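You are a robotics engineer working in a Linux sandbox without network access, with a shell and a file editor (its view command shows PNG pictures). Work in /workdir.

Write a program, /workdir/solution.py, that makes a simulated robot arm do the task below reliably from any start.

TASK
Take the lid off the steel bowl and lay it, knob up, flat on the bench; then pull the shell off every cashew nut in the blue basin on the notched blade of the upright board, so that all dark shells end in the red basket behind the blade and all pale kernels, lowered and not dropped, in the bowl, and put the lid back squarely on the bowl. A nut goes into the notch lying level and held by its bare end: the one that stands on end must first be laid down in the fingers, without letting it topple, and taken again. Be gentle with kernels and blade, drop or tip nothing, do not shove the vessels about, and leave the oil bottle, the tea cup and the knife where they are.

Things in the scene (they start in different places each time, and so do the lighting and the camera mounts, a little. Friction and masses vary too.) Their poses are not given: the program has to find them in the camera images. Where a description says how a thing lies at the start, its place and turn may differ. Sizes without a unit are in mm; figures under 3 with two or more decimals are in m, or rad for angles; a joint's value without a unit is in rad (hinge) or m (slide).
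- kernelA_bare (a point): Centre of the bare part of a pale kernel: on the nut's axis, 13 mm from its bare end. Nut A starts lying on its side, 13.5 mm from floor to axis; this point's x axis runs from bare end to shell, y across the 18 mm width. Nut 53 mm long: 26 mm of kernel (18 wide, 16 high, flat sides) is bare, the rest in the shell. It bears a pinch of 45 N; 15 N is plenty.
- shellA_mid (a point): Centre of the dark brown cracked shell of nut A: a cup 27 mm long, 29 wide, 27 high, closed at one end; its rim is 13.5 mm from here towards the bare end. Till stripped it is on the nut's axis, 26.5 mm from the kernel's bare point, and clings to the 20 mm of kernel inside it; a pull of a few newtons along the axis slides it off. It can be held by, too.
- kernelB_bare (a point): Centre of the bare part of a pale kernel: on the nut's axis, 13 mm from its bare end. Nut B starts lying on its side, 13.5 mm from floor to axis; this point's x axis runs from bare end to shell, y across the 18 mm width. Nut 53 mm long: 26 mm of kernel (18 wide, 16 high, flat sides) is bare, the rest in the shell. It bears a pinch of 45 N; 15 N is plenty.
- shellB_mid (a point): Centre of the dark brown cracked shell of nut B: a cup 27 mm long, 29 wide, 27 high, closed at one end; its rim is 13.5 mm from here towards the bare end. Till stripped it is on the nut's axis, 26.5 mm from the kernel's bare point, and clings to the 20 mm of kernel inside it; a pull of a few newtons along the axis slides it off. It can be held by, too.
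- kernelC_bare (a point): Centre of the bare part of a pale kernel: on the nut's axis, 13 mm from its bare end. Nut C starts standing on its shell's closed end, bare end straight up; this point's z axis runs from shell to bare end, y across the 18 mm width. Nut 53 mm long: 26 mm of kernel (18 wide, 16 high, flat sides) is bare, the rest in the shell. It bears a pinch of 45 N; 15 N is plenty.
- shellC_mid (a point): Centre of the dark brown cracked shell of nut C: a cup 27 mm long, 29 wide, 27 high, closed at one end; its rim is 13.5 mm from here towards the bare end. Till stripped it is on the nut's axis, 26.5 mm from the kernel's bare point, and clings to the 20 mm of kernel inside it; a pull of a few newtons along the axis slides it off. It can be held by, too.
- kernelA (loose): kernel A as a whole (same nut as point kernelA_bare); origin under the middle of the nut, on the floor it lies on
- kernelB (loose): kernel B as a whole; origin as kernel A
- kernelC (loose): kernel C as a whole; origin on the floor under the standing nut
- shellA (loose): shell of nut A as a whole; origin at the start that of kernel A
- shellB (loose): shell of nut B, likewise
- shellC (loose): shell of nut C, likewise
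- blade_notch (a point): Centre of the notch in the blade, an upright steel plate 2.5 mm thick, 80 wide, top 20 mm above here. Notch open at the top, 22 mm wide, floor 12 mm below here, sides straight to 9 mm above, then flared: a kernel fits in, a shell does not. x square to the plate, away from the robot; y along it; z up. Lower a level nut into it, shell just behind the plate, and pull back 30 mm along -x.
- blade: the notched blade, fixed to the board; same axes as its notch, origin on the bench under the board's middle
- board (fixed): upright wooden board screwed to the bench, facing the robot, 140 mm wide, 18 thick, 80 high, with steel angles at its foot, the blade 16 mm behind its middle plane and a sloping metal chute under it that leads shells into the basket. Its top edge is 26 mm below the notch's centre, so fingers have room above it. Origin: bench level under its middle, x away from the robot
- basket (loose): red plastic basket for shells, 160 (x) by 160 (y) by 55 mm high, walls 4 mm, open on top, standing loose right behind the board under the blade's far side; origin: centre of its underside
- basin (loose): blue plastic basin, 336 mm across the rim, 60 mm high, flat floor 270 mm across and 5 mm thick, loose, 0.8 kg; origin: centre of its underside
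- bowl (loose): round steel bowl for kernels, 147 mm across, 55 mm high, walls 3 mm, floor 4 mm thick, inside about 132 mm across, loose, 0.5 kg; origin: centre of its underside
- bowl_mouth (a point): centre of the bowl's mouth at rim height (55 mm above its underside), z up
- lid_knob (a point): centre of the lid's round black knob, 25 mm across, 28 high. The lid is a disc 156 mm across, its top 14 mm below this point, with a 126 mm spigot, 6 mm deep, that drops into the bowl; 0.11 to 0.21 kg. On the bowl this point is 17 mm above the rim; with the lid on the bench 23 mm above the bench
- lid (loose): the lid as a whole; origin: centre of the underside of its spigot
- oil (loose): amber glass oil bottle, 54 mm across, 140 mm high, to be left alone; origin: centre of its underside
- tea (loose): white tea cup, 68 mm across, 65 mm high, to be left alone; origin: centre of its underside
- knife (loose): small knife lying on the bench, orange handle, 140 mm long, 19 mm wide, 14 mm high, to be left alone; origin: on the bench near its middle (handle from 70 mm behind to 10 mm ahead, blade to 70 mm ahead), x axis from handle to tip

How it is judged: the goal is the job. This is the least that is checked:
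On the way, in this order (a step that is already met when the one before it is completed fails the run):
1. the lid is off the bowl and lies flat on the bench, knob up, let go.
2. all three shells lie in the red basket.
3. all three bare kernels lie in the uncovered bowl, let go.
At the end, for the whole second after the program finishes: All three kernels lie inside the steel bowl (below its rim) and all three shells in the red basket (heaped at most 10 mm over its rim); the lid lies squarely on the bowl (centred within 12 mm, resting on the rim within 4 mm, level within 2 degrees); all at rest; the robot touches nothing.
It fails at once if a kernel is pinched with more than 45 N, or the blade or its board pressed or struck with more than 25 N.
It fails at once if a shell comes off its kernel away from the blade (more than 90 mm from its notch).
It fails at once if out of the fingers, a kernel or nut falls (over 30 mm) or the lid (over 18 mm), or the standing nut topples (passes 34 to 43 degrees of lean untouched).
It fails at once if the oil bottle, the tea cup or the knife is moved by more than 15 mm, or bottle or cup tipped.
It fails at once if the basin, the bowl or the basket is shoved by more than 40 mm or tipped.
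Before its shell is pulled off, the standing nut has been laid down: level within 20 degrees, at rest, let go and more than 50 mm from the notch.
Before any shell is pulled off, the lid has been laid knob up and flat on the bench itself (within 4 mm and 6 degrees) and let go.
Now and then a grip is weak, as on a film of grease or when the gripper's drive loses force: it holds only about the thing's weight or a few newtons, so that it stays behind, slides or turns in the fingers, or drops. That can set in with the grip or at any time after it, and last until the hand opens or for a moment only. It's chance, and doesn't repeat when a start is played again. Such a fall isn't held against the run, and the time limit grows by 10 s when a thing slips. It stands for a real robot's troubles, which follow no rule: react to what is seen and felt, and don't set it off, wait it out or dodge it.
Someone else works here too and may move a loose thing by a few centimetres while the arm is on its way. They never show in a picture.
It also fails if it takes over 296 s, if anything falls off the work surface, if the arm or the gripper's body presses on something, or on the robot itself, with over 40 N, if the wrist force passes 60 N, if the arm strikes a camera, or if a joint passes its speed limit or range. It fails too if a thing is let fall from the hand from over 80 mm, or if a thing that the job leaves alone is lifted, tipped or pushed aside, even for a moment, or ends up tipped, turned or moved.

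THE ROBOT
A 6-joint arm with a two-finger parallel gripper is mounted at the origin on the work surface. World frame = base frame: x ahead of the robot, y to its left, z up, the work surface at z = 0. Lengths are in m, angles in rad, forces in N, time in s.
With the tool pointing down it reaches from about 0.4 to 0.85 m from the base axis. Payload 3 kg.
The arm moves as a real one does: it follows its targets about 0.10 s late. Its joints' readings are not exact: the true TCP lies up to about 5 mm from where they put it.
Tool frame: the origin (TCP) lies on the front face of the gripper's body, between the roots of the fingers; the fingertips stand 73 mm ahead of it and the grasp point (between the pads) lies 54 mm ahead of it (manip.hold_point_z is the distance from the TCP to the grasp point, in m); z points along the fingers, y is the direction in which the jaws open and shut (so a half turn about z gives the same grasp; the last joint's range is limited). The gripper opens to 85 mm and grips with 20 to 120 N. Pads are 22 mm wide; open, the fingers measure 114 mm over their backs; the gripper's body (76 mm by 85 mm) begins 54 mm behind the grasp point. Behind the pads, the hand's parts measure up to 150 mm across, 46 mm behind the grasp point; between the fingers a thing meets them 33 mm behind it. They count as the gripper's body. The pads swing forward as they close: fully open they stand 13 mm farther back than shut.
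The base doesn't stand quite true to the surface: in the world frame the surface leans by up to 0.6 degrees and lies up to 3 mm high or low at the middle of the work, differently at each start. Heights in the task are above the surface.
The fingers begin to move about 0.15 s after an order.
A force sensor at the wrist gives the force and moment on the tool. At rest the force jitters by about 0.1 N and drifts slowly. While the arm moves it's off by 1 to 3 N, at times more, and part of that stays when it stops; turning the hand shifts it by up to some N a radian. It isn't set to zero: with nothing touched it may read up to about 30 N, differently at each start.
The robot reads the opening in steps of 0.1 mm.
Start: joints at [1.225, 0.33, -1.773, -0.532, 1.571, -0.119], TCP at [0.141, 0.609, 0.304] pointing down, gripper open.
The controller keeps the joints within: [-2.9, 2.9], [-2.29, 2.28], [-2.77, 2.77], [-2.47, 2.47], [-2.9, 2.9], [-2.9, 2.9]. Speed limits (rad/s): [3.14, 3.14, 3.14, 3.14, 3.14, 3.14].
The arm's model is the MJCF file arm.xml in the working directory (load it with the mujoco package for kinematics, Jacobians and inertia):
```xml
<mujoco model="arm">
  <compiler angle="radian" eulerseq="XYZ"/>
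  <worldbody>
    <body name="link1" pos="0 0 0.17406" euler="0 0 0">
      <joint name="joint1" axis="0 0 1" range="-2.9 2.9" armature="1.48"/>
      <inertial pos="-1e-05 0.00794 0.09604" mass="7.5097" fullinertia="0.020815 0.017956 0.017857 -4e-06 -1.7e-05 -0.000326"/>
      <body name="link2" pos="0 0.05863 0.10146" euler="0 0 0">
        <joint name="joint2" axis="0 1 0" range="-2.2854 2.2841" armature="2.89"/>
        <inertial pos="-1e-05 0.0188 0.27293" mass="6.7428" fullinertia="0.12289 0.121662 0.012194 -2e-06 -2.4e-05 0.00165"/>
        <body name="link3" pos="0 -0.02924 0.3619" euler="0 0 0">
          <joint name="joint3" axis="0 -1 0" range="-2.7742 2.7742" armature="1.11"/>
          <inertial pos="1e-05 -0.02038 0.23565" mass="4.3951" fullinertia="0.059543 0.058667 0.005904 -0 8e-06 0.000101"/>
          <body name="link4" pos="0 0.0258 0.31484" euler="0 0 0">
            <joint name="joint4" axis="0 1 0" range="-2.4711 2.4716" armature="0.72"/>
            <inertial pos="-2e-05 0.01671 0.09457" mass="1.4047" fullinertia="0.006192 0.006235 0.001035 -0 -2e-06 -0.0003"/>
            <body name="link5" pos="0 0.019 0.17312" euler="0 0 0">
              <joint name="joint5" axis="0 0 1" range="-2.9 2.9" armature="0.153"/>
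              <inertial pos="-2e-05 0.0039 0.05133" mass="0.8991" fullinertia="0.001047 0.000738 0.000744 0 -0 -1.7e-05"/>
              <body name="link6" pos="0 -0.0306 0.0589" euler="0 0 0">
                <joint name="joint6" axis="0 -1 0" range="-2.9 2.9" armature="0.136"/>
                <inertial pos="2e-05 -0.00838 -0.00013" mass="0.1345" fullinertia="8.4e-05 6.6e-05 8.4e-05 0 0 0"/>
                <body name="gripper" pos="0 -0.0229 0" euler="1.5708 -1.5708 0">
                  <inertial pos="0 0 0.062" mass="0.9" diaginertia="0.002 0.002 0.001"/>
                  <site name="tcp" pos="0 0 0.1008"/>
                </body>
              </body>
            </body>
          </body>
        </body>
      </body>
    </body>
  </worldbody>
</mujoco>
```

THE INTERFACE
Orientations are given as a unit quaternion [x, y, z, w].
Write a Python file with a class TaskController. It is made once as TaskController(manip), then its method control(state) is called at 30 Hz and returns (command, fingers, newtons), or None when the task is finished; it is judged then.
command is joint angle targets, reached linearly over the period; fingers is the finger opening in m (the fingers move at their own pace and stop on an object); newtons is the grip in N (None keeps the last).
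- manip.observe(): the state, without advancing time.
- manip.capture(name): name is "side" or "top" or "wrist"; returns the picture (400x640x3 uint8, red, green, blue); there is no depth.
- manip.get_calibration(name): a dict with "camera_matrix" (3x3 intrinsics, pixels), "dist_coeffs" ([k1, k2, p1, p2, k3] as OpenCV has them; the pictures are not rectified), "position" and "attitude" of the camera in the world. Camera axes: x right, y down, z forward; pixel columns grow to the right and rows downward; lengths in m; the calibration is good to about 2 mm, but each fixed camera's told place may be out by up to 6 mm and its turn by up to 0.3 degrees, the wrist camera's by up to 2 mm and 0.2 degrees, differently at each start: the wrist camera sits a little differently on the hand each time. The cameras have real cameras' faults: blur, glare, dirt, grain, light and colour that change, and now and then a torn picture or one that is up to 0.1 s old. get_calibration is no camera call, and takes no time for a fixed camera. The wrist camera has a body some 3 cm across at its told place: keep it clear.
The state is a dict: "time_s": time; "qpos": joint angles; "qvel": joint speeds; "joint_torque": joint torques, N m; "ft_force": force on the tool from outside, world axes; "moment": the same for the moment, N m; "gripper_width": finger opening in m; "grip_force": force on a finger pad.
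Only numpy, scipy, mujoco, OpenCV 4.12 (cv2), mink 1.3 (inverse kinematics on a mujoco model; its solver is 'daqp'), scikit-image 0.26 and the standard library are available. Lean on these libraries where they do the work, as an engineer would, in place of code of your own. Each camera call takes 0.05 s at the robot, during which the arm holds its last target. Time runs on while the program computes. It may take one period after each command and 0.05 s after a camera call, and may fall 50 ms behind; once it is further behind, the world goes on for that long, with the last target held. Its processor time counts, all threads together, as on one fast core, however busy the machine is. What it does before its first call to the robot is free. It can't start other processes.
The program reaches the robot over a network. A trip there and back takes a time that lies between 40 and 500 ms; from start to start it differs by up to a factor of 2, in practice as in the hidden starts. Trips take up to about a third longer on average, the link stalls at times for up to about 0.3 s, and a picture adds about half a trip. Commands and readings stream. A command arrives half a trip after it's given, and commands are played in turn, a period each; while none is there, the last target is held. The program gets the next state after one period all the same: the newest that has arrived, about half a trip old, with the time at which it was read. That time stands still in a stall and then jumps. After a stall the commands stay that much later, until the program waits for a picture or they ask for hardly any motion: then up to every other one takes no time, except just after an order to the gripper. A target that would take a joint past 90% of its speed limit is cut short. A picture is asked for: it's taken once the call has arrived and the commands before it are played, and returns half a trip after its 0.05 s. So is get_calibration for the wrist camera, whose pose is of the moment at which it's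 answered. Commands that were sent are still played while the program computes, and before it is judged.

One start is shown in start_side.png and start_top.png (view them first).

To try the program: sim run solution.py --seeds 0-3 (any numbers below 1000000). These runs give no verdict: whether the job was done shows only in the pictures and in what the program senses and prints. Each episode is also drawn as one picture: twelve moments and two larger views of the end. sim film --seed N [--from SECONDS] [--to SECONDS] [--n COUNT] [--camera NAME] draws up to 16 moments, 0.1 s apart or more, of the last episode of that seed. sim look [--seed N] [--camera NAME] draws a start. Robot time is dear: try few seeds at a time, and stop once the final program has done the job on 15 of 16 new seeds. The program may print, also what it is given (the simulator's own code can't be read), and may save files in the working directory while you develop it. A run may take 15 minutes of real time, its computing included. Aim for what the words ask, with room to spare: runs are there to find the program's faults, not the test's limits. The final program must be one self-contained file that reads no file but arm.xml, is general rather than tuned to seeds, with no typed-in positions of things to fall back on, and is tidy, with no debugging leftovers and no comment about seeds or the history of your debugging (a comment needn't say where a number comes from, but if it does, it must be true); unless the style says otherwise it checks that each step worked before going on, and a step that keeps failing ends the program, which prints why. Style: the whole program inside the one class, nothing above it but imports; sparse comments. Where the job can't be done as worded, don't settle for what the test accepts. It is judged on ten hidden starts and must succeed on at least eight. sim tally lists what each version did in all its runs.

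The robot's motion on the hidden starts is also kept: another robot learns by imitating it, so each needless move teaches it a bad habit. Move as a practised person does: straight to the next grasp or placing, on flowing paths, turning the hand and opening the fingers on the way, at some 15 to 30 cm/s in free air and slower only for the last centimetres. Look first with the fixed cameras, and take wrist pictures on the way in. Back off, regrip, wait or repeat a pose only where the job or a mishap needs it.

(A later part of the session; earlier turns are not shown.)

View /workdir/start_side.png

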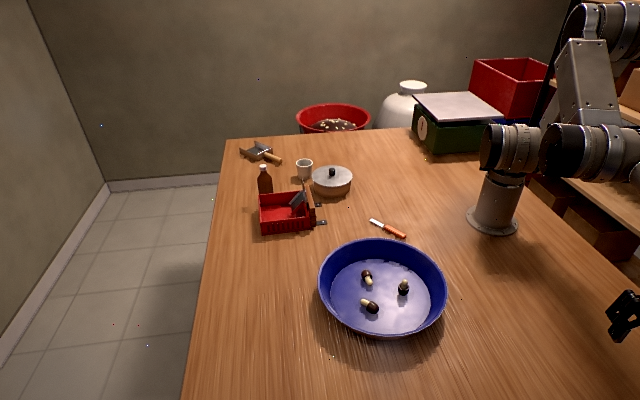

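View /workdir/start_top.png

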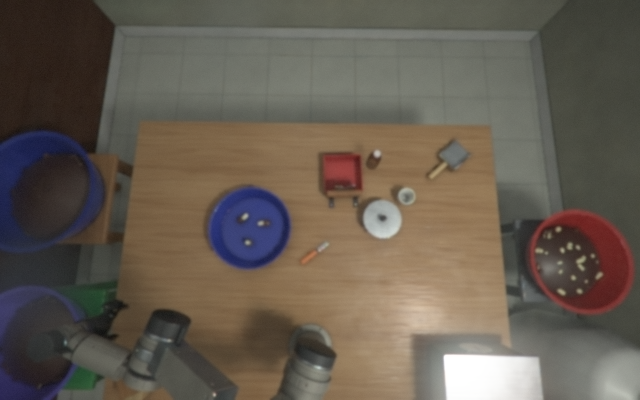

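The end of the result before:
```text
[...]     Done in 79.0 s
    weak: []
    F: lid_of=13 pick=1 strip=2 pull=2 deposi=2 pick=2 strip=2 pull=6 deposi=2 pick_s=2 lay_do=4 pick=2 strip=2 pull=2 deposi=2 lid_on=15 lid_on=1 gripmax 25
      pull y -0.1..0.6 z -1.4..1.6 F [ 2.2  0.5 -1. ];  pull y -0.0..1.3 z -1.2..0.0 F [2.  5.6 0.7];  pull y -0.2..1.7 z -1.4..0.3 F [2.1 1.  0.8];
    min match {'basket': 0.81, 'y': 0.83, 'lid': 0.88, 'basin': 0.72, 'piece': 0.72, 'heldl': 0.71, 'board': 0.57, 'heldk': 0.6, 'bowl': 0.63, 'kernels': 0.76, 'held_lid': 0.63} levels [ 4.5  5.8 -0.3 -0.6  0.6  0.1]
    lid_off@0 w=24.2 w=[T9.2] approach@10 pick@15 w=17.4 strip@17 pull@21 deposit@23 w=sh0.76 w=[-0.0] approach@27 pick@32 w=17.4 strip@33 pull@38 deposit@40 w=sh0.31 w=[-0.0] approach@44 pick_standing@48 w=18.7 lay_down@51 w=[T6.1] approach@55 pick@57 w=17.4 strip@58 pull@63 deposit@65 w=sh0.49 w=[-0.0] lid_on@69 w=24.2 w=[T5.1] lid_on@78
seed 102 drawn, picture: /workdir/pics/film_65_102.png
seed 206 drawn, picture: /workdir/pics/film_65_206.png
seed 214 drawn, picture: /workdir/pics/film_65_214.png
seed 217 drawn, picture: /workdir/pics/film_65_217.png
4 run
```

```bash
cd /workdir && python - <<'E'
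import sys; sys.path.insert(0,'dev')
from show import *
sheet(tiles('0.68947',['find_held','find_piece'],15,62),5)
L,c=load('0.68947')
w=[w for w in L['views'] if 22<w[4]<25][0]; cv2.imwrite('d/v2.png',cv2.resize(w[1],None,fx=2,fy=2)[...,::-1])
E
```

View /workdir/d/v.png

View /workdir/d/v2.png

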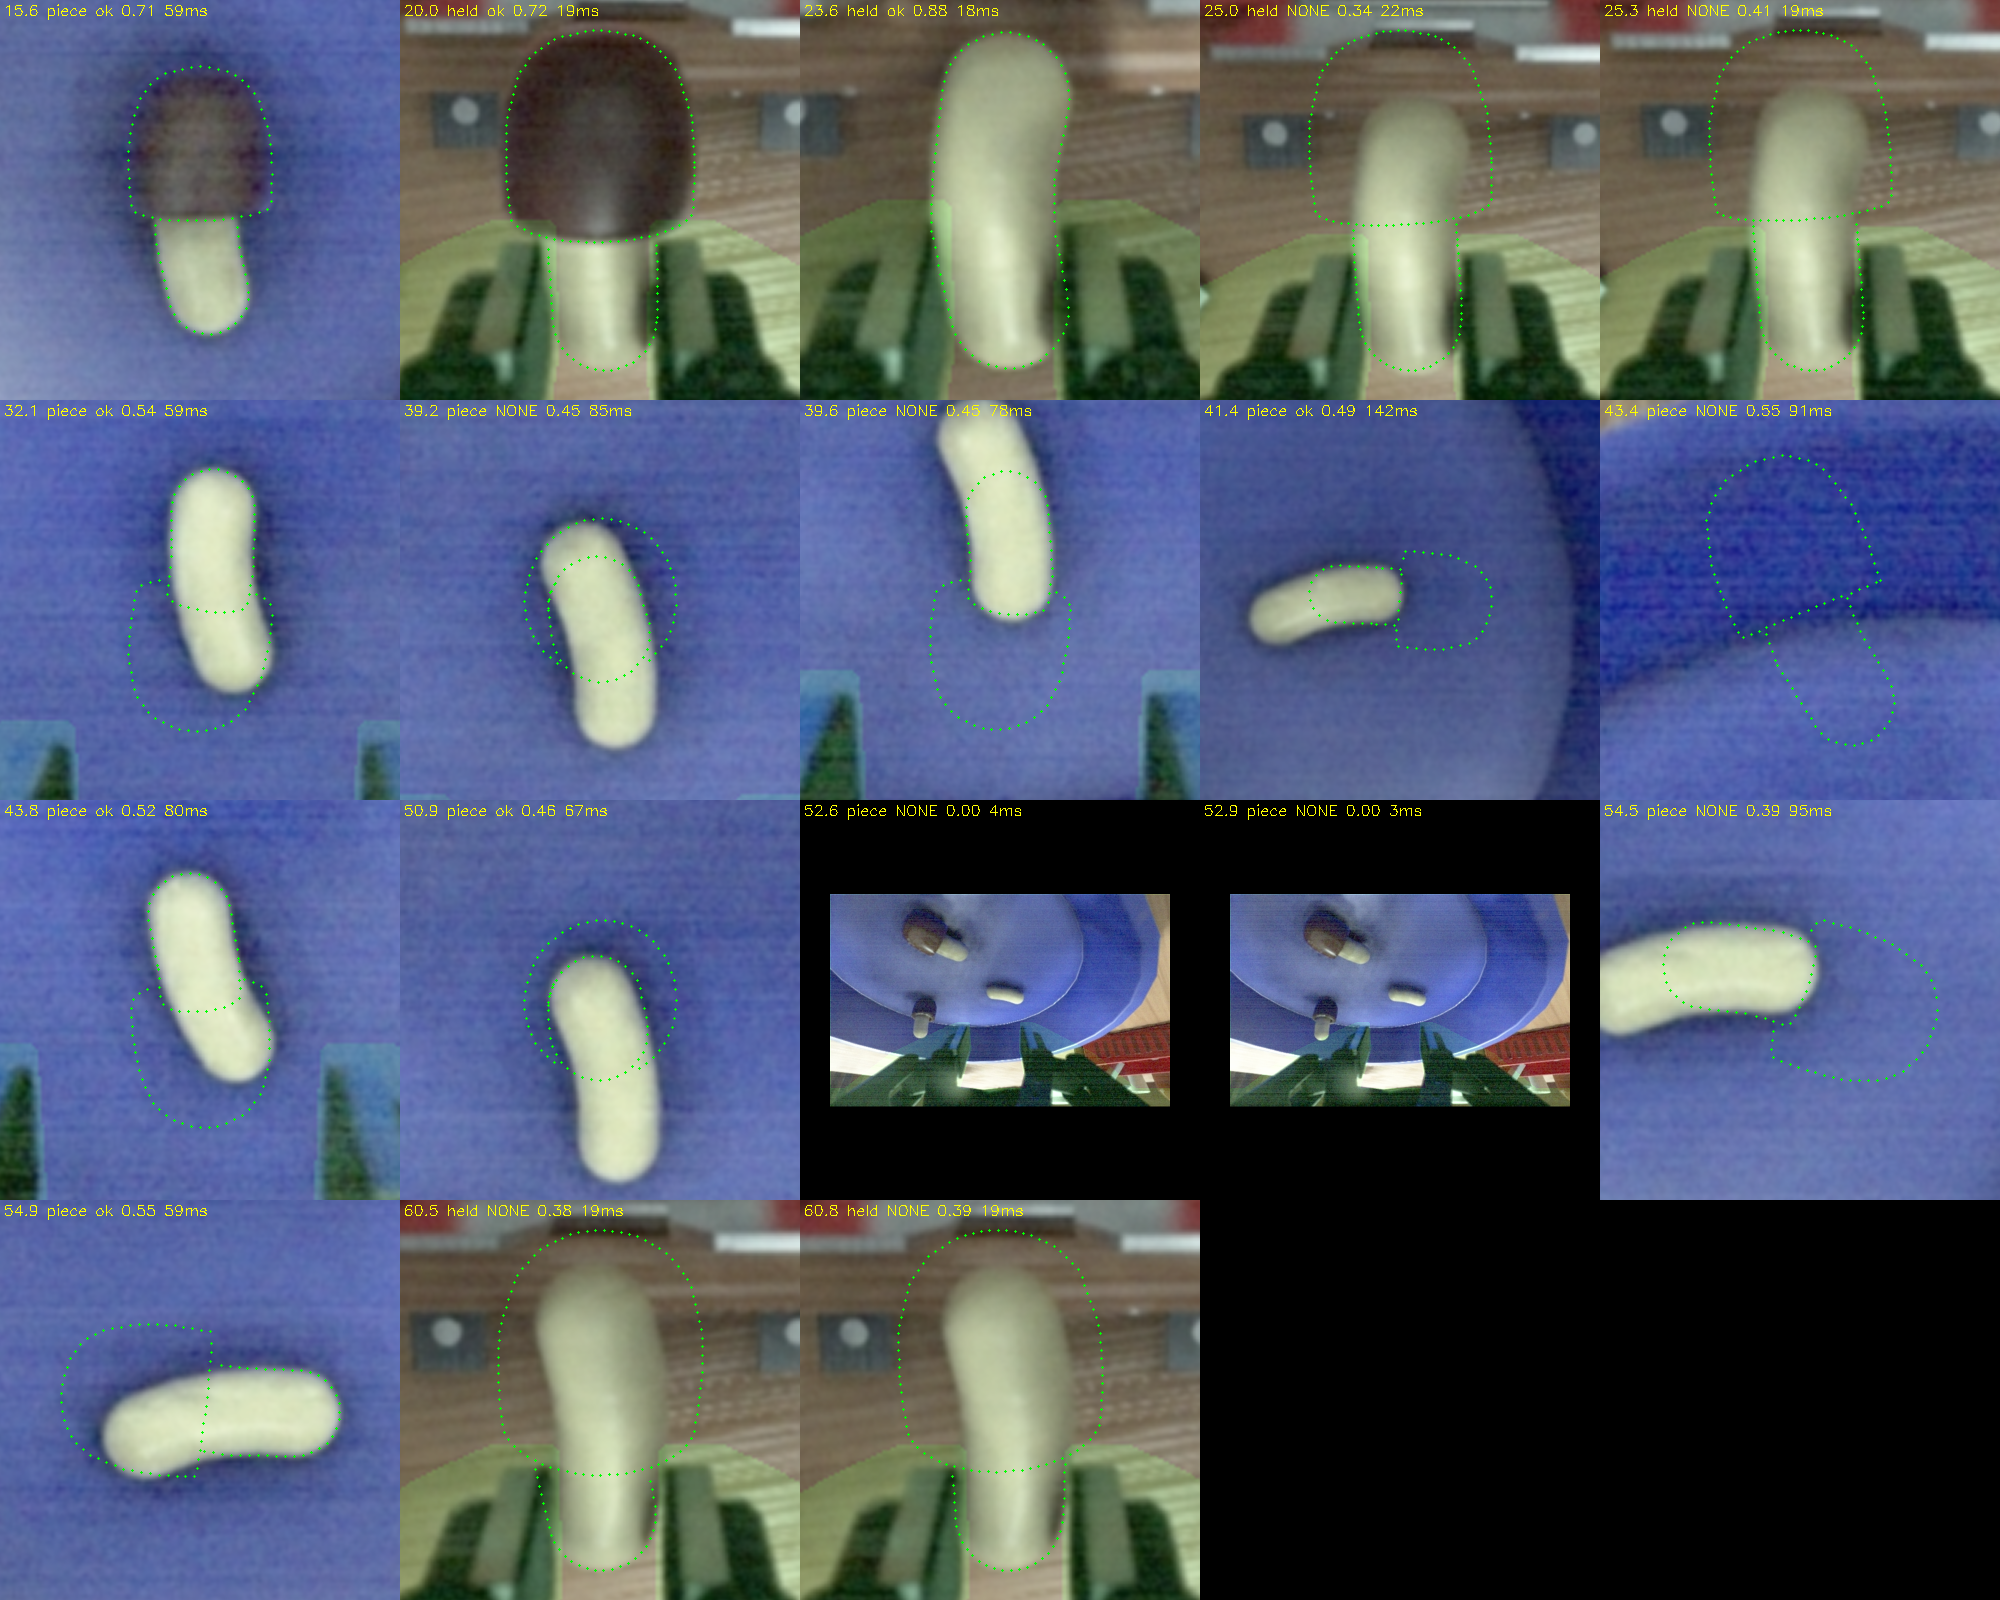

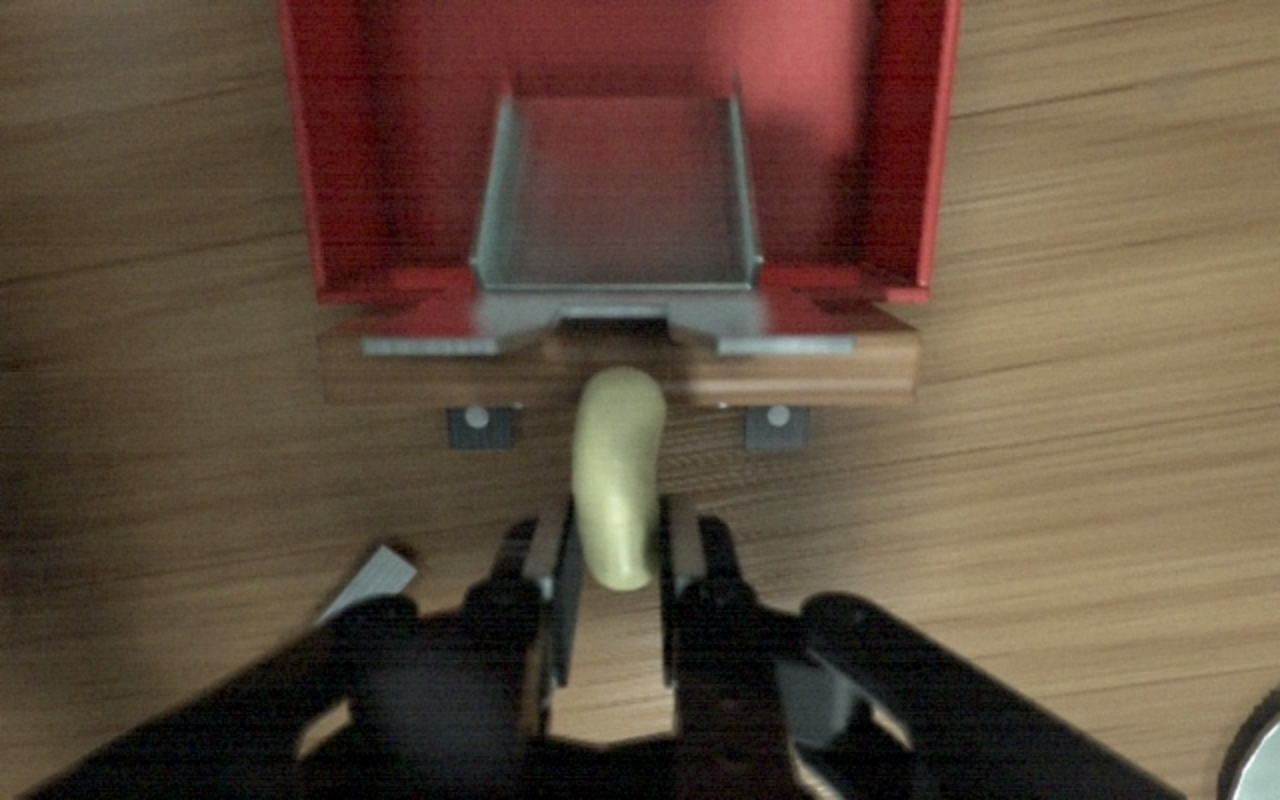

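```bash
cd /workdir && cat > dev/st7.py <<'E'
from show import *
R=[]
for k in sorted(glob.glob('d/run_*.pkl')):
    L,c=load(k[6:-4]); c.offset=np.array([.02,0,.007])
    for f in L['fits']:
        if f['n']!='find_held': continue
        w=L['views'][f['i']]; v=c.make_view(*w[:4]); st=c.held_pose(v,c.offset); sp=(0.003,0.003,0.001,0.1,0.1,0.3)
        m=[max(c.fit(v,n,st+(0,0,0,0,0,r),sp,(8,4,2,2))[1] for r in np.arange(4)*np.pi/2) for n in('lying','kernel')]
        pr=c.place([(x,y,0) for x in(-.01,.011) for y in(-.003,0,.003)],st); ne,en=c.sample(v['pale'],c.project(v,pr)[None]).reshape(2,3).mean(1)
        R.append((f['a'][0],k[6:-4],round(w[4]),*np.round([m[0],m[1],m[1]-m[0],en-ne],2).tolist()))
for n in('lying','kernel'):
    r=sorted([x for x in R if x[0]==n],key=lambda x:x[5]); print(n,len(r)); [print('  ',x) for x in (r[-22:] if n=='lying' else r[:10])]; print(np.percentile([x[6] for x in r],[0,10,50,90,100]))
E
python dev/st7.py
```

```text
lying 58
   ('lying', '0.69127', 61, 0.73, 0.51, -0.22, -0.28)
   ('lying', '0.66847', 34, 0.8, 0.59, -0.21, 0.2)
   ('lying', '0.69127', 36, 0.71, 0.5, -0.21, -0.27)
   ('lying', '0.66847', 51, 0.82, 0.63, -0.2, 0.24)
   ('lying', '0.69127', 19, 0.66, 0.46, -0.2, -0.14)
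   ('lying', '0.65791', 18, 0.71, 0.52, -0.19, -0.59)
   ('lying', '0.69342', 19, 0.74, 0.55, -0.19, -0.45)
   ('lying', '0.66370', 21, 0.61, 0.44, -0.17, -0.63)
   ('lying', '0.69509', 19, 0.69, 0.54, -0.15, -0.47)
   ('lying', '0.68947', 20, 0.72, 0.59, -0.14, -1.06)
   ('lying', '0.70546', 43, 0.39, 0.43, 0.04, -0.77)
   ('lying', '0.70546', 43, 0.38, 0.45, 0.07, -0.78)
   ('lying', '0.68947', 25, 0.41, 0.68, 0.27, -0.3)
   ('lying', '0.68947', 96, 0.38, 0.68, 0.3, -0.14)
   ('lying', '0.68947', 25, 0.34, 0.67, 0.32, -0.35)
   ('lying', '0.68947', 84, 0.37, 0.7, 0.33, -0.15)
   ('lying', '0.68947', 95, 0.37, 0.72, 0.34, -0.11)
   ('lying', '0.68947', 84, 0.4, 0.75, 0.35, -0.15)
   ('lying', '0.68947', 61, 0.39, 0.76, 0.38, -0.1)
   ('lying', '0.68947', 72, 0.34, 0.72, 0.38, -0.17)
   ('lying', '0.68947', 60, 0.38, 0.77, 0.39, -0.16)
   ('lying', '0.68947', 72, 0.32, 0.7, 0.39, -0.09)
[-1.06 -0.6  -0.35 -0.11  0.25]
kernel 85
   ('kernel', '0.69155', 54, 0.12, 0.16, 0.04, 0.37)
   ('kernel', '0.68020', 24, 0.11, 0.21, 0.09, 0.57)
   ('kernel', '0.68020', 41, 0.3, 0.59, 0.28, 0.17)
   ('kernel', '0.67060', 23, 0.37, 0.68, 0.31, -0.02)
   ('kernel', '0.69509', 22, 0.35, 0.67, 0.32, 0.08)
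   ('kernel', '0.68020', 22, 0.25, 0.58, 0.33, 0.18)
   ('kernel', '0.67060', 64, 0.4, 0.74, 0.34, 0.1)
   ('kernel', '0.69592', 42, 0.23, 0.57, 0.34, 0.17)
   ('kernel', '0.68586', 52, 0.26, 0.61, 0.35, 0.32)
   ('kernel', '0.67060', 40, 0.33, 0.7, 0.37, -0.0)
[-0.24  0.05  0.17  0.36  0.77]
```

```bash
cd /workdir && cat > dev/e10.py <<'E'
import sys; sys.path.insert(0,'dev')
from ed import *
between('f','''    def find_held(self''','''    def find_held_lid''','''    def find_held(self, view):
        """The nut or kernel in the fingers as (name, pose), if it still lies about as it was taken."""
        start = self.held_pose(view, self.offset)
        spread = (0.003, 0.003, 0.001, 0.1, 0.1, 0.3)
        fits = [(name, *self.fit(view, name, start + (0, 0, 0, 0, 0, roll), spread, (8, 4, 2, 2)))
                for name in ("lying", "kernel") for roll in np.arange(4) * np.pi / 2]
        name, pose, match = max(fits, key=lambda fit: fit[2] - 0.08 * (fit[0] == "kernel"))
        return (name, pose) if match > 0.5 else None

''')
between('t','''            nut = yield from self.see(self.find_held, "lying")''','''            ahead, left, up = (nut''','''            name, nut = (yield from self.see(self.find_held)) or (None, None)
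            if name == "kernel" and self.pulled:
                return True
            if name != "lying" or self.state["grip_force"] < self.GRIP_N / 2:
                return False
''')
between('t','''                yield from self.pull(self.at_board(-ahead - 0.03, y, z))''','''            yield from self.glide((self.above(self.pose, hover[2]''','''                for back in (0.03, 0.046):
                    yield from self.pull(self.at_board(-ahead - back, y, z))
                    name, _ = (yield from self.see(self.find_held)) or (None, None)
                    if name == "kernel":
                        break
                if name != "lying":
                    return True
''')
sub('t','''            return (yield from self.lay_down(0.0, drag=True))
''','''            return (yield from self.lay_down(0.0, drag=True))
        self.piece = ("kernel", pose)
''')
sub('t','''        travel = self.inverse(goal, self.q, 4) - self.q
''','''        self.pulled, travel = True, self.inverse(goal, self.q, 4) - self.q
''')
sub('t','''self.piece, self.lost, self.unchecked_shell = self.nuts.pop(0), False, True''','''self.piece = self.nuts.pop(0)
            self.lost = self.pulled = self.shell_arrived = False''')
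sub('t','if self.unchecked_shell:','if not self.shell_arrived:')
sub('t','self.redness, self.unchecked_shell = redness, False','self.redness, self.shell_arrived = redness, True')
sub('t','''        held = self.find_held(self.view, "kernel")
''','''        _, held = self.find_held(self.view) or (None, None)
''')
sub('t','''        names = ("kernel",) if name == "kernel" else ("lying", "standing")
''','')
sub('t','found = self.find_piece(self.view, pose, names)','found = self.find_piece(self.view, pose, self.kinds())')
sub('t','''        names = ("kernel",) if stripped else ("lying", "standing") + ("kernel",) * int(at_blade)
''','')
sub('t','self.find_piece(self.view, place, names, 0.14, 8)','self.find_piece(self.view, place, self.kinds(), 0.14, 8)')
sub('t','''    def hover_pose(self''','''    def kinds(self):
        """What the nut in work may look like by now."""
        if self.piece[0] == "kernel":
            return ("kernel",)
        return ("lying", "standing", "kernel") if self.pulled else ("lying", "standing")

    def hover_pose(self''')
sub('dev/dbg.py',"(f['a'][0][0] if f['n']=='find_held' else '')","((f['r'] or '?')[0][0] if f['n']=='find_held' else '')")
E
python dev/e10.py; cat > dev/st4.py <<'E'
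from show import *
out=[]
for k in sys.argv[1:]:
    L,c=load(k); W=[w for w in L['views'] if w[0]=='top'][:4]
    V=[c.make_view(*w[:4]) for w in W]; b=c.survey(V[0])[1]; row=[]; ref=None
    for v in V:
        b=c.find_basket(v,b); g,_=c.plan_view(v,np.array([0,0,-.035]),25,.004)
        a=c.sample(v['rgb'],c.project(v,c.place(g,b))); r=c.basket_redness(v,b); d=np.zeros((51,51))
        if ref is not None: d[10:43,8:43]=(ref-r-np.median(ref-r))/np.median(ref)*400+40
        ref=r; row+=[(a/a[10:40,10:40].max()*230).clip(0,255)[::-1,::-1],np.dstack([d.clip(0,255)[::-1,::-1]]*3)]
    out.append(cv2.resize(np.hstack(row).astype('u1'),None,fx=4,fy=4))
sheet(out,1)
E
python dev/st4.py 0.69488 0.67060
```

View /workdir/d/v.png

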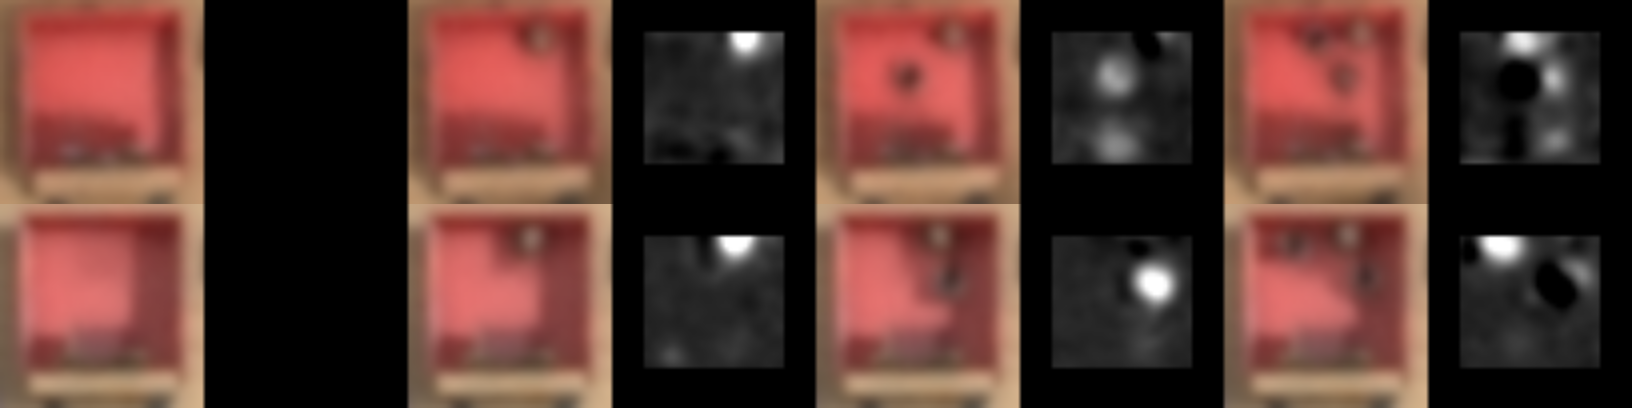

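```bash
cd /workdir && sed -i 's/\[10:43, 8:43\]/[10:45, 8:43]/' dev/p2_find.py && sed -i 's/> 0.2 \* np.median(self.redness)/> 0.15 * np.median(self.redness)/' dev/p1_task.py && cat > dev/st8.py <<'E'
from show import *
for k in sorted(glob.glob('d/run_*.pkl')):
    L,c=load(k[6:-4]); R=[]
    for f in L['fits']:
        if f['n']!='find_piece' or f['r'] is None or f['r'][0]=='kernel': continue
        v=c.make_view(*L['views'][f['i']][:4]); n,pose=f['r']
        probe=lambda key,p:c.sample(v[key],c.project(v,c.place(p,pose))[None])[0]
        end=[(x,y,0) for x in(-.021,-.018) for y in(-.003,0,.003)]; r,b,_=probe('tone',end).mean(0)
        R.append((r,b,probe('pale',end).mean()-np.median(probe('pale',[(.01,y,0) for y in(-.012,-.009,.009,.012)])),max(a[2] for a in f['all'])))
    R=np.array(R); print(k,len(R),'red max %.2f blue max %.2f contrast min %.2f match min %.2f'%(R[:,0].max(),R[:,1].max(),R[:,2].min(),R[:,3].min()))
from st import each
print(np.array([np.median(c.make_view('wrist',D['wrist'][0],c.q,.085)['tone'][:250,:,:2],(0,1)) for s,D,c in each()]).T)
E
python dev/st8.py;  python - <<'E'
import sys; sys.path.insert(0,'dev')
from show import *
sheet(tiles('0.69592',['find_basin','find_board'])+tiles('0.68947',['find_board'])+tiles('0.69488',['find_board']),5)
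E
```

View /workdir/d/v.png

```text
d/run_0.65791.pkl 7 red max 0.03 blue max -0.06 contrast min 0.81 match min 0.75
d/run_0.66370.pkl 5 red max -0.04 blue max -0.03 contrast min 0.53 match min 0.80
d/run_0.66847.pkl 7 red max 0.05 blue max -0.11 contrast min 0.86 match min 0.79
d/run_0.67060.pkl 5 red max 0.00 blue max 0.00 contrast min 0.17 match min 0.69
d/run_0.67097.pkl 5 red max 0.01 blue max 0.04 contrast min 0.55 match min 0.73
d/run_0.68020.pkl 12 red max 0.03 blue max -0.11 contrast min 0.48 match min 0.73
d/run_0.68586.pkl 11 red max 0.01 blue max 0.04 contrast min 0.40 match min 0.56
d/run_0.68947.pkl 9 red max -0.04 blue max -0.17 contrast min 0.52 match min 0.46
d/run_0.69127.pkl 5 red max -0.00 blue max -0.00 contrast min 0.61 match min 0.77
d/run_0.69155.pkl 12 red max -0.02 blue max 0.03 contrast min 0.56 match min 0.77
d/run_0.69342.pkl 5 red max 0.01 blue max -0.06 contrast min 0.62 match min 0.82
d/run_0.69488.pkl 5 red max 0.06 blue max -0.07 contrast min 0.26 match min 0.72
d/run_0.69509.pkl 5 red max -0.02 blue max 0.01 contrast min 0.47 match min 0.77
d/run_0.69592.pkl 5 red max 0.05 blue max -0.15 contrast min 0.57 match min 0.74
d/run_0.70546.pkl 7 red max -0.01 blue max -0.10 contrast min 0.75 match min 0.70
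[[ 0.25  0.07  0.19  0.23  0.25  0.21  0.23  0.13  0.28  0.3   0.17  0.19  0.22  0.2   0.22  0.24  0.26  0.2   0.21  0.23  0.25  0.22  0.18  0.12  0.22  0.15  0.22  0.24  0.15  0.29  0.17
   0.08]
 [-0.19 -0.21 -0.25 -0.27 -0.26 -0.28 -0.23 -0.26 -0.33 -0.27 -0.26 -0.19 -0.27 -0.26 -0.21 -0.18 -0.29 -0.24 -0.25 -0.2  -0.22 -0.19 -0.3  -0.17 -0.25 -0.21 -0.24 -0.22 -0.25 -0.23 -0.19
  -0.13]]
```

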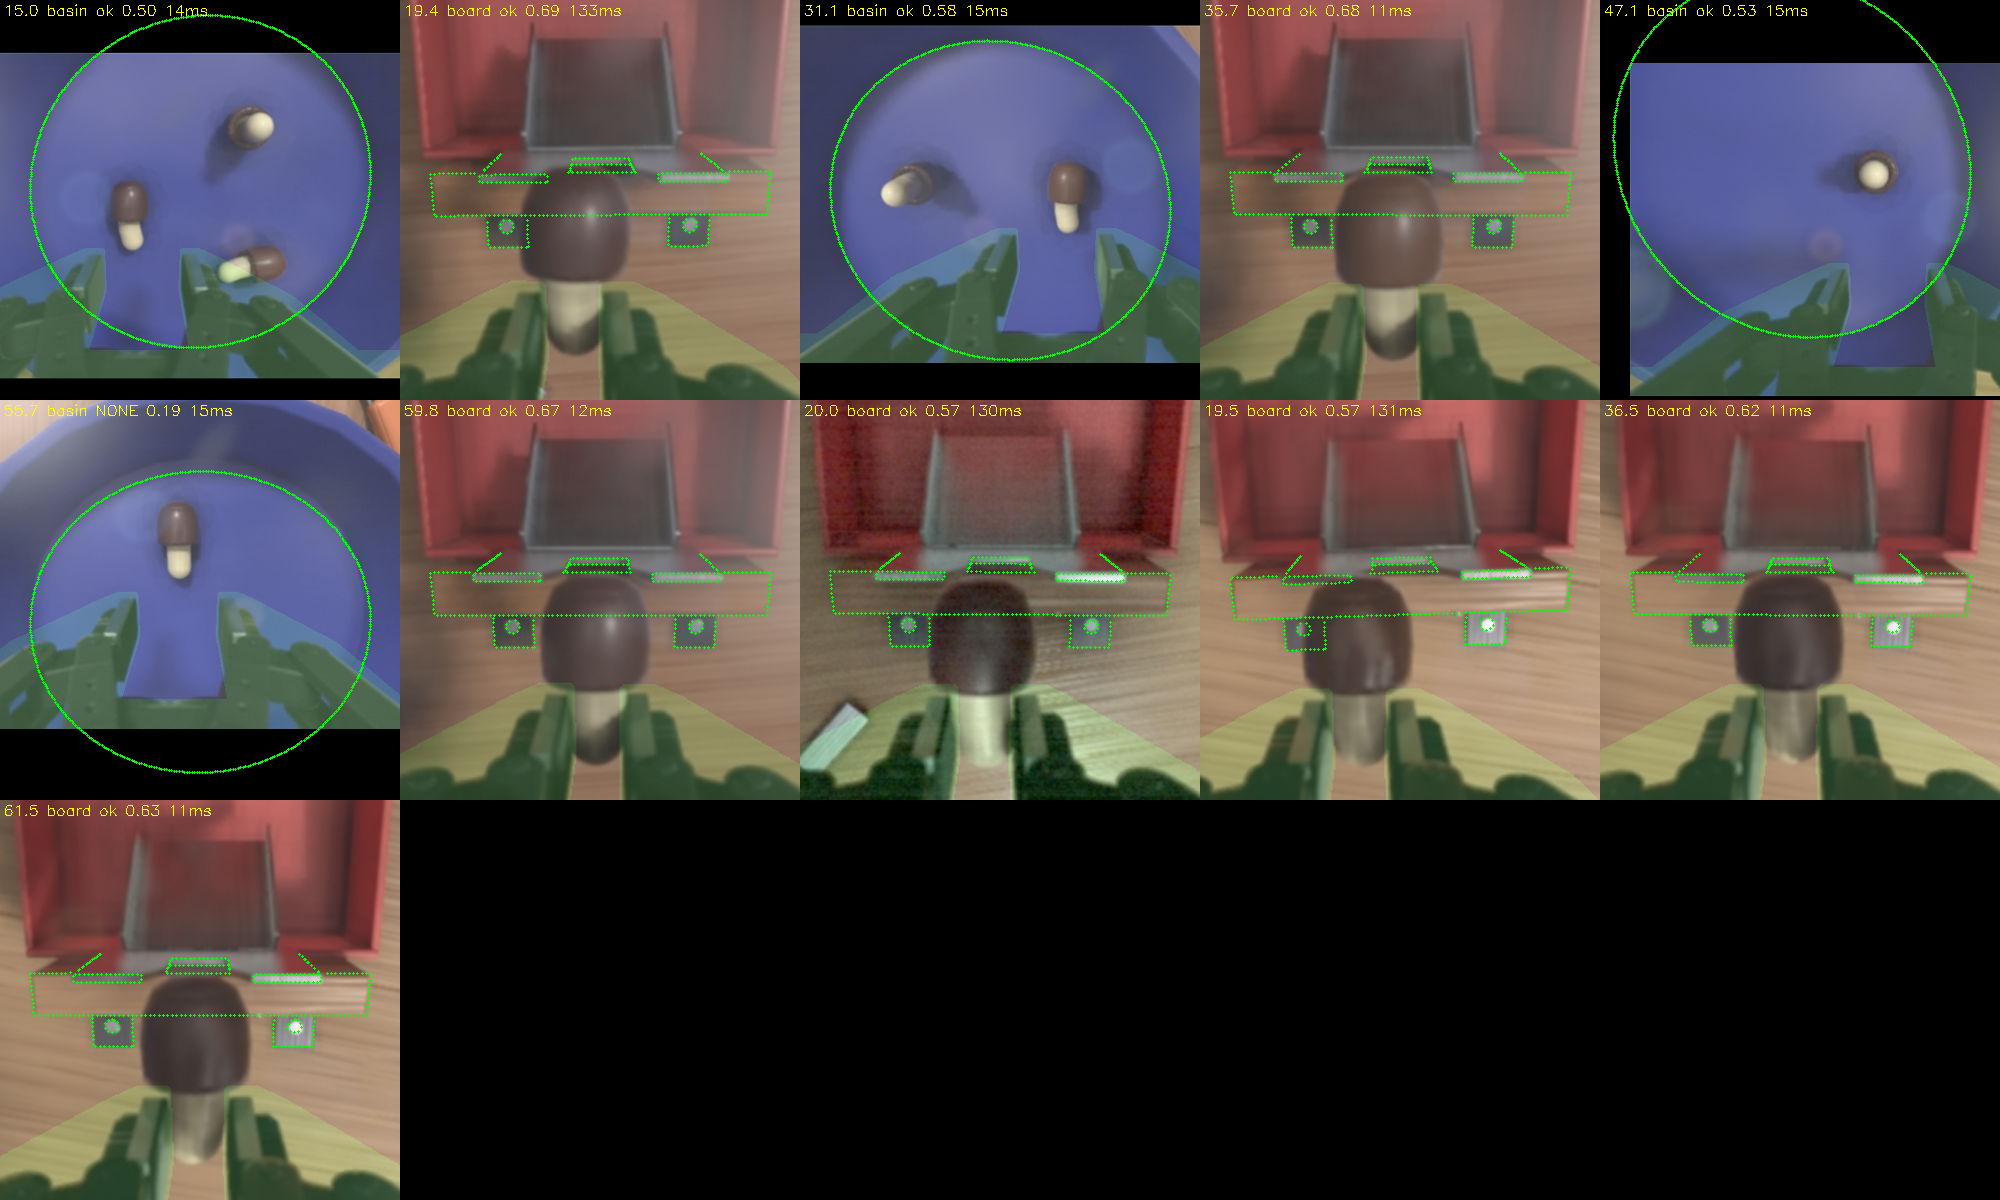

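```bash
cd /workdir && cat > dev/e11.py <<'E'
import sys; sys.path.insert(0,'dev')
from ed import *
sub('f','''                if match > least and self.coloured_right(view, name, pose):''','''                plain = match > max(least, 0.6) and self.apart(pose, self.basin) < 0.11
                if plain or match > least and self.coloured_right(view, name, pose):''')
sub('f','self.scan(view, turned, 0.04, 0.004, 0.13)','self.scan(view, turned, 0.06, 0.004, 0.13)')
between('t','''            basket = self.find_basket(self.view, self.basket)''','''        raise RuntimeError("the shell has not''','''            basket = self.find_basket(self.view, self.basket)
            if basket is not None:
                self.basket = basket
            redness = self.basket_redness(self.view, self.basket)
            dulled = self.redness - redness
            if dulled.max() - np.median(dulled) > 0.15 * np.median(self.redness):
                self.redness, self.shell_arrived = redness, True
                return
''')
sub('f','''        known = np.array(self.levels + [(9, 9, 0)])
''','''        known = np.array(self.levels or [(0, 0, 0)])
''')
between('t','''        lying = np.vstack([self.place([(x, 0, 0) for x in (-0.018, -0.008''','''        slots = [(0, *slot)''','''        spine = [(x, 0, 0) for x in (-0.018, -0.008, 0.002, 0.012)]
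        lying = np.reshape([self.place(spine, pose) for pose in self.kernels], (-1, 3))
''')
between('t','''            fingers, kernel = (np.linalg''','''            options.append((min(fingers''','''            fingers, kernel = (np.hypot(*np.maximum(abs(near - (x, 0)) - half, 0).T).min(initial=1) - 0.009
                               for x, half in ((0, (0.011, 0.025)), (0.017, (0.023, 0.009))))
''')
E
python dev/e11.py; python dev/off.py; awk 'length>120{print FILENAME":"FNR": "$0}' dev/p?_*.py; python -m pyflakes solution.py 2>&1 | head; for n in $(grep -oE "def [a-z_]+|\b[A-Z_]{4,}\b" solution.py | sed 's/def //' | sort -u); do c=$(grep -cE "\b$n\b" solution.py); [ $c -lt 2 ] && echo unused $n; done
```

```text
dev/p1_task.py:64:         if (yield from self.glide((grasp + np.r_[0.042 * up, 0, 0], self.BRISK), (grasp, self.NEAR), guard=8, blend=0.4)):
dev/p1_task.py:233:                     tried = sum(np.linalg.norm((grasp - old) * (1, 1, 0, 0.02, 0.05)) < 0.01 for old in self.failed_grasps)
dev/p1_task.py:236:                     options += [(cost + extra, grasp, width, plain, width + play, margin) for extra, play, margin in fits]
dev/p1_task.py:377:             blocked = yield from self.glide((self.at_board(x, y, z + 0.043), self.NEAR * 1.3), (self.at_board(x, y, z + 0.034), self.NEAR),
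dev/p1_task.py:387:             yield from self.glide((self.above(self.pose, hover[2] - self.pose[2]), self.NEAR), (hover, self.NEAR), blend=0.35)
dev/p1_task.py:439:             down[:3] -= ((held[:3] - self.view["tip"]) @ self.view["axes"][:, 0] - self.BARE_GRIP) * self.heading(down[3])
dev/p2_find.py:54:         lid, match = self.fit(view, "lid", self.roundest(grid, blue * reach, reach, 0.078), (0.005, 0.005, 0, 0, 0, 0), (2, 2))
dev/p3_vision.py:45:             "kernel": [(bare, 0, True), (neck, 0, True), (np.vstack([ring(0, 8.2, 1.0), dome(11.4, 8.4, -0.8)]), 0, True)],
dev/p3_vision.py:49:             "basket": [(line((80, y, 0), end), 0, True) for y, end in ((80, (80, -80, 0)), (80, (-50, 80, 0)), (-80, (-50, -80, 0)))],
dev/p3_vision.py:69:         xy = np.stack([x * f + 2 * p1 * x * y + p2 * (r + 2 * x * x), y * f + p1 * (r + 2 * y * y) + 2 * p2 * x * y], -1)
dev/p3_vision.py:203:                          "standing": [(-0.018, 0, 0), (0.005, 0.013, 0), (0.005, -0.013, 0), (0.005, 0, 0.013), (0.005, 0, -0.013)],
solution.py:5:1: 'scipy.ndimage' imported but unused
unused BORDER_REPLICATE
unused INTER_LINEAR
unused __init__
unused control
```

```bash
cd /workdir && cat > dev/e12.py <<'E'
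import sys; sys.path.insert(0,'dev')
from ed import *
sub('h','from scipy import ndimage\n','')
sub('t','''        if (yield from self.glide((grasp + np.r_[0.042 * up, 0, 0], self.BRISK), (grasp, self.NEAR), guard=8, blend=0.4)):''','''        lined_up = grasp + np.r_[0.042 * up, 0, 0]
        if (yield from self.glide((lined_up, self.BRISK), (grasp, self.NEAR), guard=8, blend=0.4)):''')
sub('t','''< 0.01 for old in self.failed_grasps)''','''< 0.01
                                for old in self.failed_grasps)''')
sub('t','''width + play, margin) for extra, play, margin in fits]''','''width + play, margin)
                                for extra, play, margin in fits]''')
between('t','''            blocked = yield from self.glide((self.at_board''','''            if not blocked''','''            seat = self.at_board(x, y, z)
            blocked = yield from self.glide((self.above(seat, 0.043), self.NEAR * 1.3),
                                            (self.above(seat, 0.034), self.NEAR),
                                            (seat, self.SLOW * 0.95), guard=5, blend=0.35)
''')
sub('t','''            yield from self.glide((self.above(self.pose, hover[2] - self.pose[2]), self.NEAR), (hover, self.NEAR), blend=0.35)''','''            clear = self.above(self.pose, hover[2] - self.pose[2])
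            yield from self.glide((clear, self.NEAR), (hover, self.NEAR), blend=0.35)''')
sub('t','''            down[:3] -= ((held[:3] - self.view["tip"]) @ self.view["axes"][:, 0] - self.BARE_GRIP) * self.heading(down[3])''','''            ahead = (held[:3] - self.view["tip"]) @ self.view["axes"][:, 0]
            down[:3] -= (ahead - self.BARE_GRIP) * self.heading(down[3])''')
sub('f','''        lid, match = self.fit(view, "lid", self.roundest(grid, blue * reach, reach, 0.078), (0.005''','''        lid = self.roundest(grid, blue * reach, reach, 0.078)
        lid, match = self.fit(view, "lid", lid, (0.005''')
sub('v','''(np.vstack([ring(0, 8.2, 1.0), dome(11.4, 8.4, -0.8)]), 0, True)],''','''(covered, 0, True)],''')
sub('v','''        shell = np.vstack([ring(x, r)''','''        covered = np.vstack([ring(0, 8.2, 1.0), dome(11.4, 8.4, -0.8)])
        shell = np.vstack([ring(x, r)''')
between('v','''            "basket": [''','''            "board": board''','''            "basket": [(line(p, q), 0, True) for p, q in zip(rim, rim[1:])],
''')
sub('v','''        pads = []
''','''        rim = (-50, 80, 0), (80, 80, 0), (80, -80, 0), (-50, -80, 0)
        pads = []
''')
sub('v','''(r + 2 * x * x), y * f''','''(r + 2 * x * x),
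                       y * f''')
sub('v','''(0.005, -0.013, 0), (0.005, 0, 0.013)''','''(0.005, -0.013, 0),
                                      (0.005, 0, 0.013)''')
sub('v','''(points, layer, drawn); lower layers''','''(points, layer, drawn), written in mm; lower layers''')
E
python dev/e12.py; python dev/off.py; awk 'length>120{print FILENAME":"FNR": "$0}' solution.py; python -m pyflakes solution.py; sim run dev/dbg.py --seeds 206,207,208,220
```

```text
seed 206: ran (83.37 s, 1.01 s of it while the program computed)
  peaks (forces smoothed over 0.04 s; joint_speed as a share of its limit): {'wrist_N': 20.59, 'joint_speed': 0.73}
  printed:
    key 0.68947
    lid on? True [ 1.4513 -0.736 ] 0.7694681996971222 [-0.6895  0.0427] [-0.2788  0.2432]
    Done in 82.0 s
    weak: ['34.8+0.3', '54.6+0.2']
    F: lid_of=22 pick=1 strip=2 pull=2 deposi=5 pick=1 strip=2 pull=2 deposi=1 pick_s=2 lay_do=11 pick=2 strip=2 pull=2 deposi=2 lid_on=17 lid_on=1 gripmax 26
      pull y -0.0..0.5 z -1.1..0.3 F [ 2.5 -0.8 -0.7];  pull y -0.2..1.3 z -1.1..0.0 F [ 1.6  0.8 -1. ];  pull y -0.2..1.3 z -1.1..0.1 F [ 1.8 -1.  -0.9];
    min match {'basket': 0.86, 'y': 0.92, 'lid': 0.88, 'basin': 0.6, 'piece': 0.71, 'heldl': 0.67, 'board': 0.59, 'heldk': 0.84, 'bowl': 0.76, 'kernels': 0.29, 'held_lid': 0.78} levels [-1.5 -3.5 -2.5 -3.4 -0.8 -1.6]
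    lid_off@1 w=24.2 w=[T6.0] approach@12 pick@16 w=17.4 strip@17 pull@22 deposit@24 w=sh0.92 w=[-0.0] approach@28 pick@33 w=17.5 strip@35 pull@40 deposit@41 w=sh0.48 w=[-0.0] approach@47 pick_standing@51 w=17.2 lay_down@54 w=[T5.7] approach@57 pick@59 w=17.4 strip@61 pull@66 deposit@68 w=sh0.50 w=[-0.0] lid_on@72 w=24.2 w=[T5.4] lid_on@81
seed 207: ran (83.65 s, 1.1 s of it while the program computed)
  peaks (forces smoothed over 0.04 s; joint_speed as a share of its limit): {'wrist_N': 18.86, 'joint_speed': 0.48}
  printed:
    key 0.67332
    lid on? True [ 1.2249 -1.2263] 0.7470797807487619 [-1.069  -0.2211] [0.5962 0.1772]
    Done in 82.3 s
    weak: []
    F: lid_of=22 pick=1 strip=2 pull=2 deposi=2 pick=1 strip=8 pull=2 deposi=2 pick_s=2 lay_do=6 pick=2 strip=3 pull=3 deposi=2 lid_on=15 lid_on=2 gripmax 24
      pull y -0.2..1.6 z -1.3..0.1 F [2.3 1.  0.5];  pull y -0.2..1.6 z -1.2..0.0 F [ 2.7 -0.7  0.7];  pull y -0.1..1.6 z -1.3..0.0 F [ 2.5 -0.8 -0.7];
    min match {'basket': 0.88, 'y': 0.91, 'lid': 0.86, 'basin': 0.71, 'piece': 0.73, 'heldl': 0.67, 'board': 0.68, 'heldk': 0.82, 'bowl': 0.79, 'kernels': 0.84, 'held_lid': 0.81} levels [3.5 3.7 2.9 1.6 3.  4.3]
    lid_off@1 w=24.2 w=[T8.2] approach@11 pick@14 w=17.4 strip@16 pull@21 deposit@22 w=sh0.63 w=[-0.0] approach@27 pick@31 w=17.4 strip@33 pull@41 deposit@42 w=sh0.73 w=[-0.0] approach@47 pick_standing@51 w=21.6 lay_down@54 w=[T8.7] approach@57 pick@59 w=17.5 strip@61 pull@66 deposit@68 w=sh0.83 w=[-0.0] lid_on@72 w=24.2 w=[T5.5] lid_on@81
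seed 208: ran (84.93 s, 0.99 s of it while the program computed)
  peaks (forces smoothed over 0.04 s; joint_speed as a share of its limit): {'wrist_N': 16.96, 'joint_speed': 0.63}
  printed:
    key 0.66948
    At 35.0 s, shelling nut 2: it slipped out of the fingers
      piece off by 13 at 61.3
    lid on? True [ 1.8158 -1.0002] 0.30889172194369097 [-0.4168  0.2947] [0.2131 0.3039]
    Done in 83.5 s
    weak: ['34.3+0.4', '38.0+0.2']
    F: lid_of=17 pick=1 strip=2 pull=2 deposi=1 pick=1 strip=2 pick=2 strip=2 pull=2 deposi=4 pick_s=2 lay_do=6 pick=2 strip=3 pull=2 deposi=2 lid_on=18 lid_on=2 gripmax 26
      pull y -0.1..1.5 z -1.1..0.0 F [ 2.  -0.8 -0.6];  pull y -0.1..1.5 z -1.1..0.0 F [ 1.9  0.7 -0.5];  pull y -0.2..1.5 z -1.1..0.0 F [ 2.4  0.6 -0.8];
    min match {'basket': 0.8, 'y': 0.87, 'lid': 0.86, 'basin': 0.6, 'piece': 0.79, 'heldl': 0.76, 'board': 0.66, 'heldk': 0.84, 'bowl': 0.7, 'kernels': 0.9, 'held_lid': 0.7} levels [1.  0.4 2.7 2.3 3.3 2.8 3. ]
    lid_off@0 w=24.2 w=[T7.4] approach@11 pick@15 w=17.5 strip@17 pull@22 deposit@24 w=sh0.70 w=[-0.0] approach@28 pick@32 w=17.5 strip@34 approach@35 pick@36 w=17.4 strip@38 pull@43 deposit@45 w=sh0.78 w=[T1.2] approach@50 pick_standing@53 w=21.7 lay_down@56 w=[T10.2] approach@60 pick@61 w=15.4 strip@63 pull@68 deposit@70 w=sh0.56 w=[-0.0] lid_on@74 w=24.2 w=[T5.0] lid_on@82
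seed 220: ran (78.09 s, 0.92 s of it while the program computed)
  peaks (forces smoothed over 0.04 s; joint_speed as a share of its limit): {'wrist_N': 15.75, 'joint_speed': 0.47}
  printed:
    key 0.67865
    lid on? True [ 1.5365 -0.6474] 0.281195871235429 [-0.3177  0.239 ] [-0.1625  0.6553]
    Done in 76.8 s
    weak: []
    F: lid_of=17 pick=1 strip=2 pull=3 deposi=2 pick=1 strip=3 pull=3 deposi=4 pick_s=1 lay_do=10 pick=2 strip=3 pull=2 deposi=2 lid_on=18 lid_on=1 gripmax 23
      pull y -0.5..2.4 z -1.5..2.0 F [ 2.6 -2.7  0.8];  pull y -0.1..1.7 z -1.4..0.0 F [ 2.8 -0.8  0.9];  pull y -0.3..1.8 z -1.4..0.0 F [ 2.3  1.1 -1.2];
    min match {'basket': 0.86, 'y': 0.86, 'lid': 0.91, 'basin': 0.78, 'piece': 0.75, 'heldl': 0.72, 'board': 0.6, 'heldk': 0.65, 'bowl': 0.66, 'kernels': 0.82, 'held_lid': 0.86} levels [-4.5 -6.6  1.7 -0.2 -0.2  2. ]
    lid_off@0 w=24.2 w=[T5.9] approach@11 pick@15 w=17.4 strip@16 pull@21 deposit@23 w=sh0.60 w=[-0.0] approach@27 pick@30 w=17.4 strip@32 pull@37 deposit@38 w=sh0.62 w=[-0.0] approach@42 pick_standing@46 w=17.2 lay_down@49 w=[T5.1] approach@53 pick@55 w=17.4 strip@56 pull@61 deposit@63 w=sh0.55 w=[-0.0] lid_on@67 w=24.2 w=[T4.8] lid_on@76
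seed 206 drawn, picture: /workdir/pics/film_69_206.png
seed 207 drawn, picture: /workdir/pics/film_69_207.png
seed 208 drawn, picture: /workdir/pics/film_69_208.png
seed 220 drawn, picture: /workdir/pics/film_69_220.png
4 run
```

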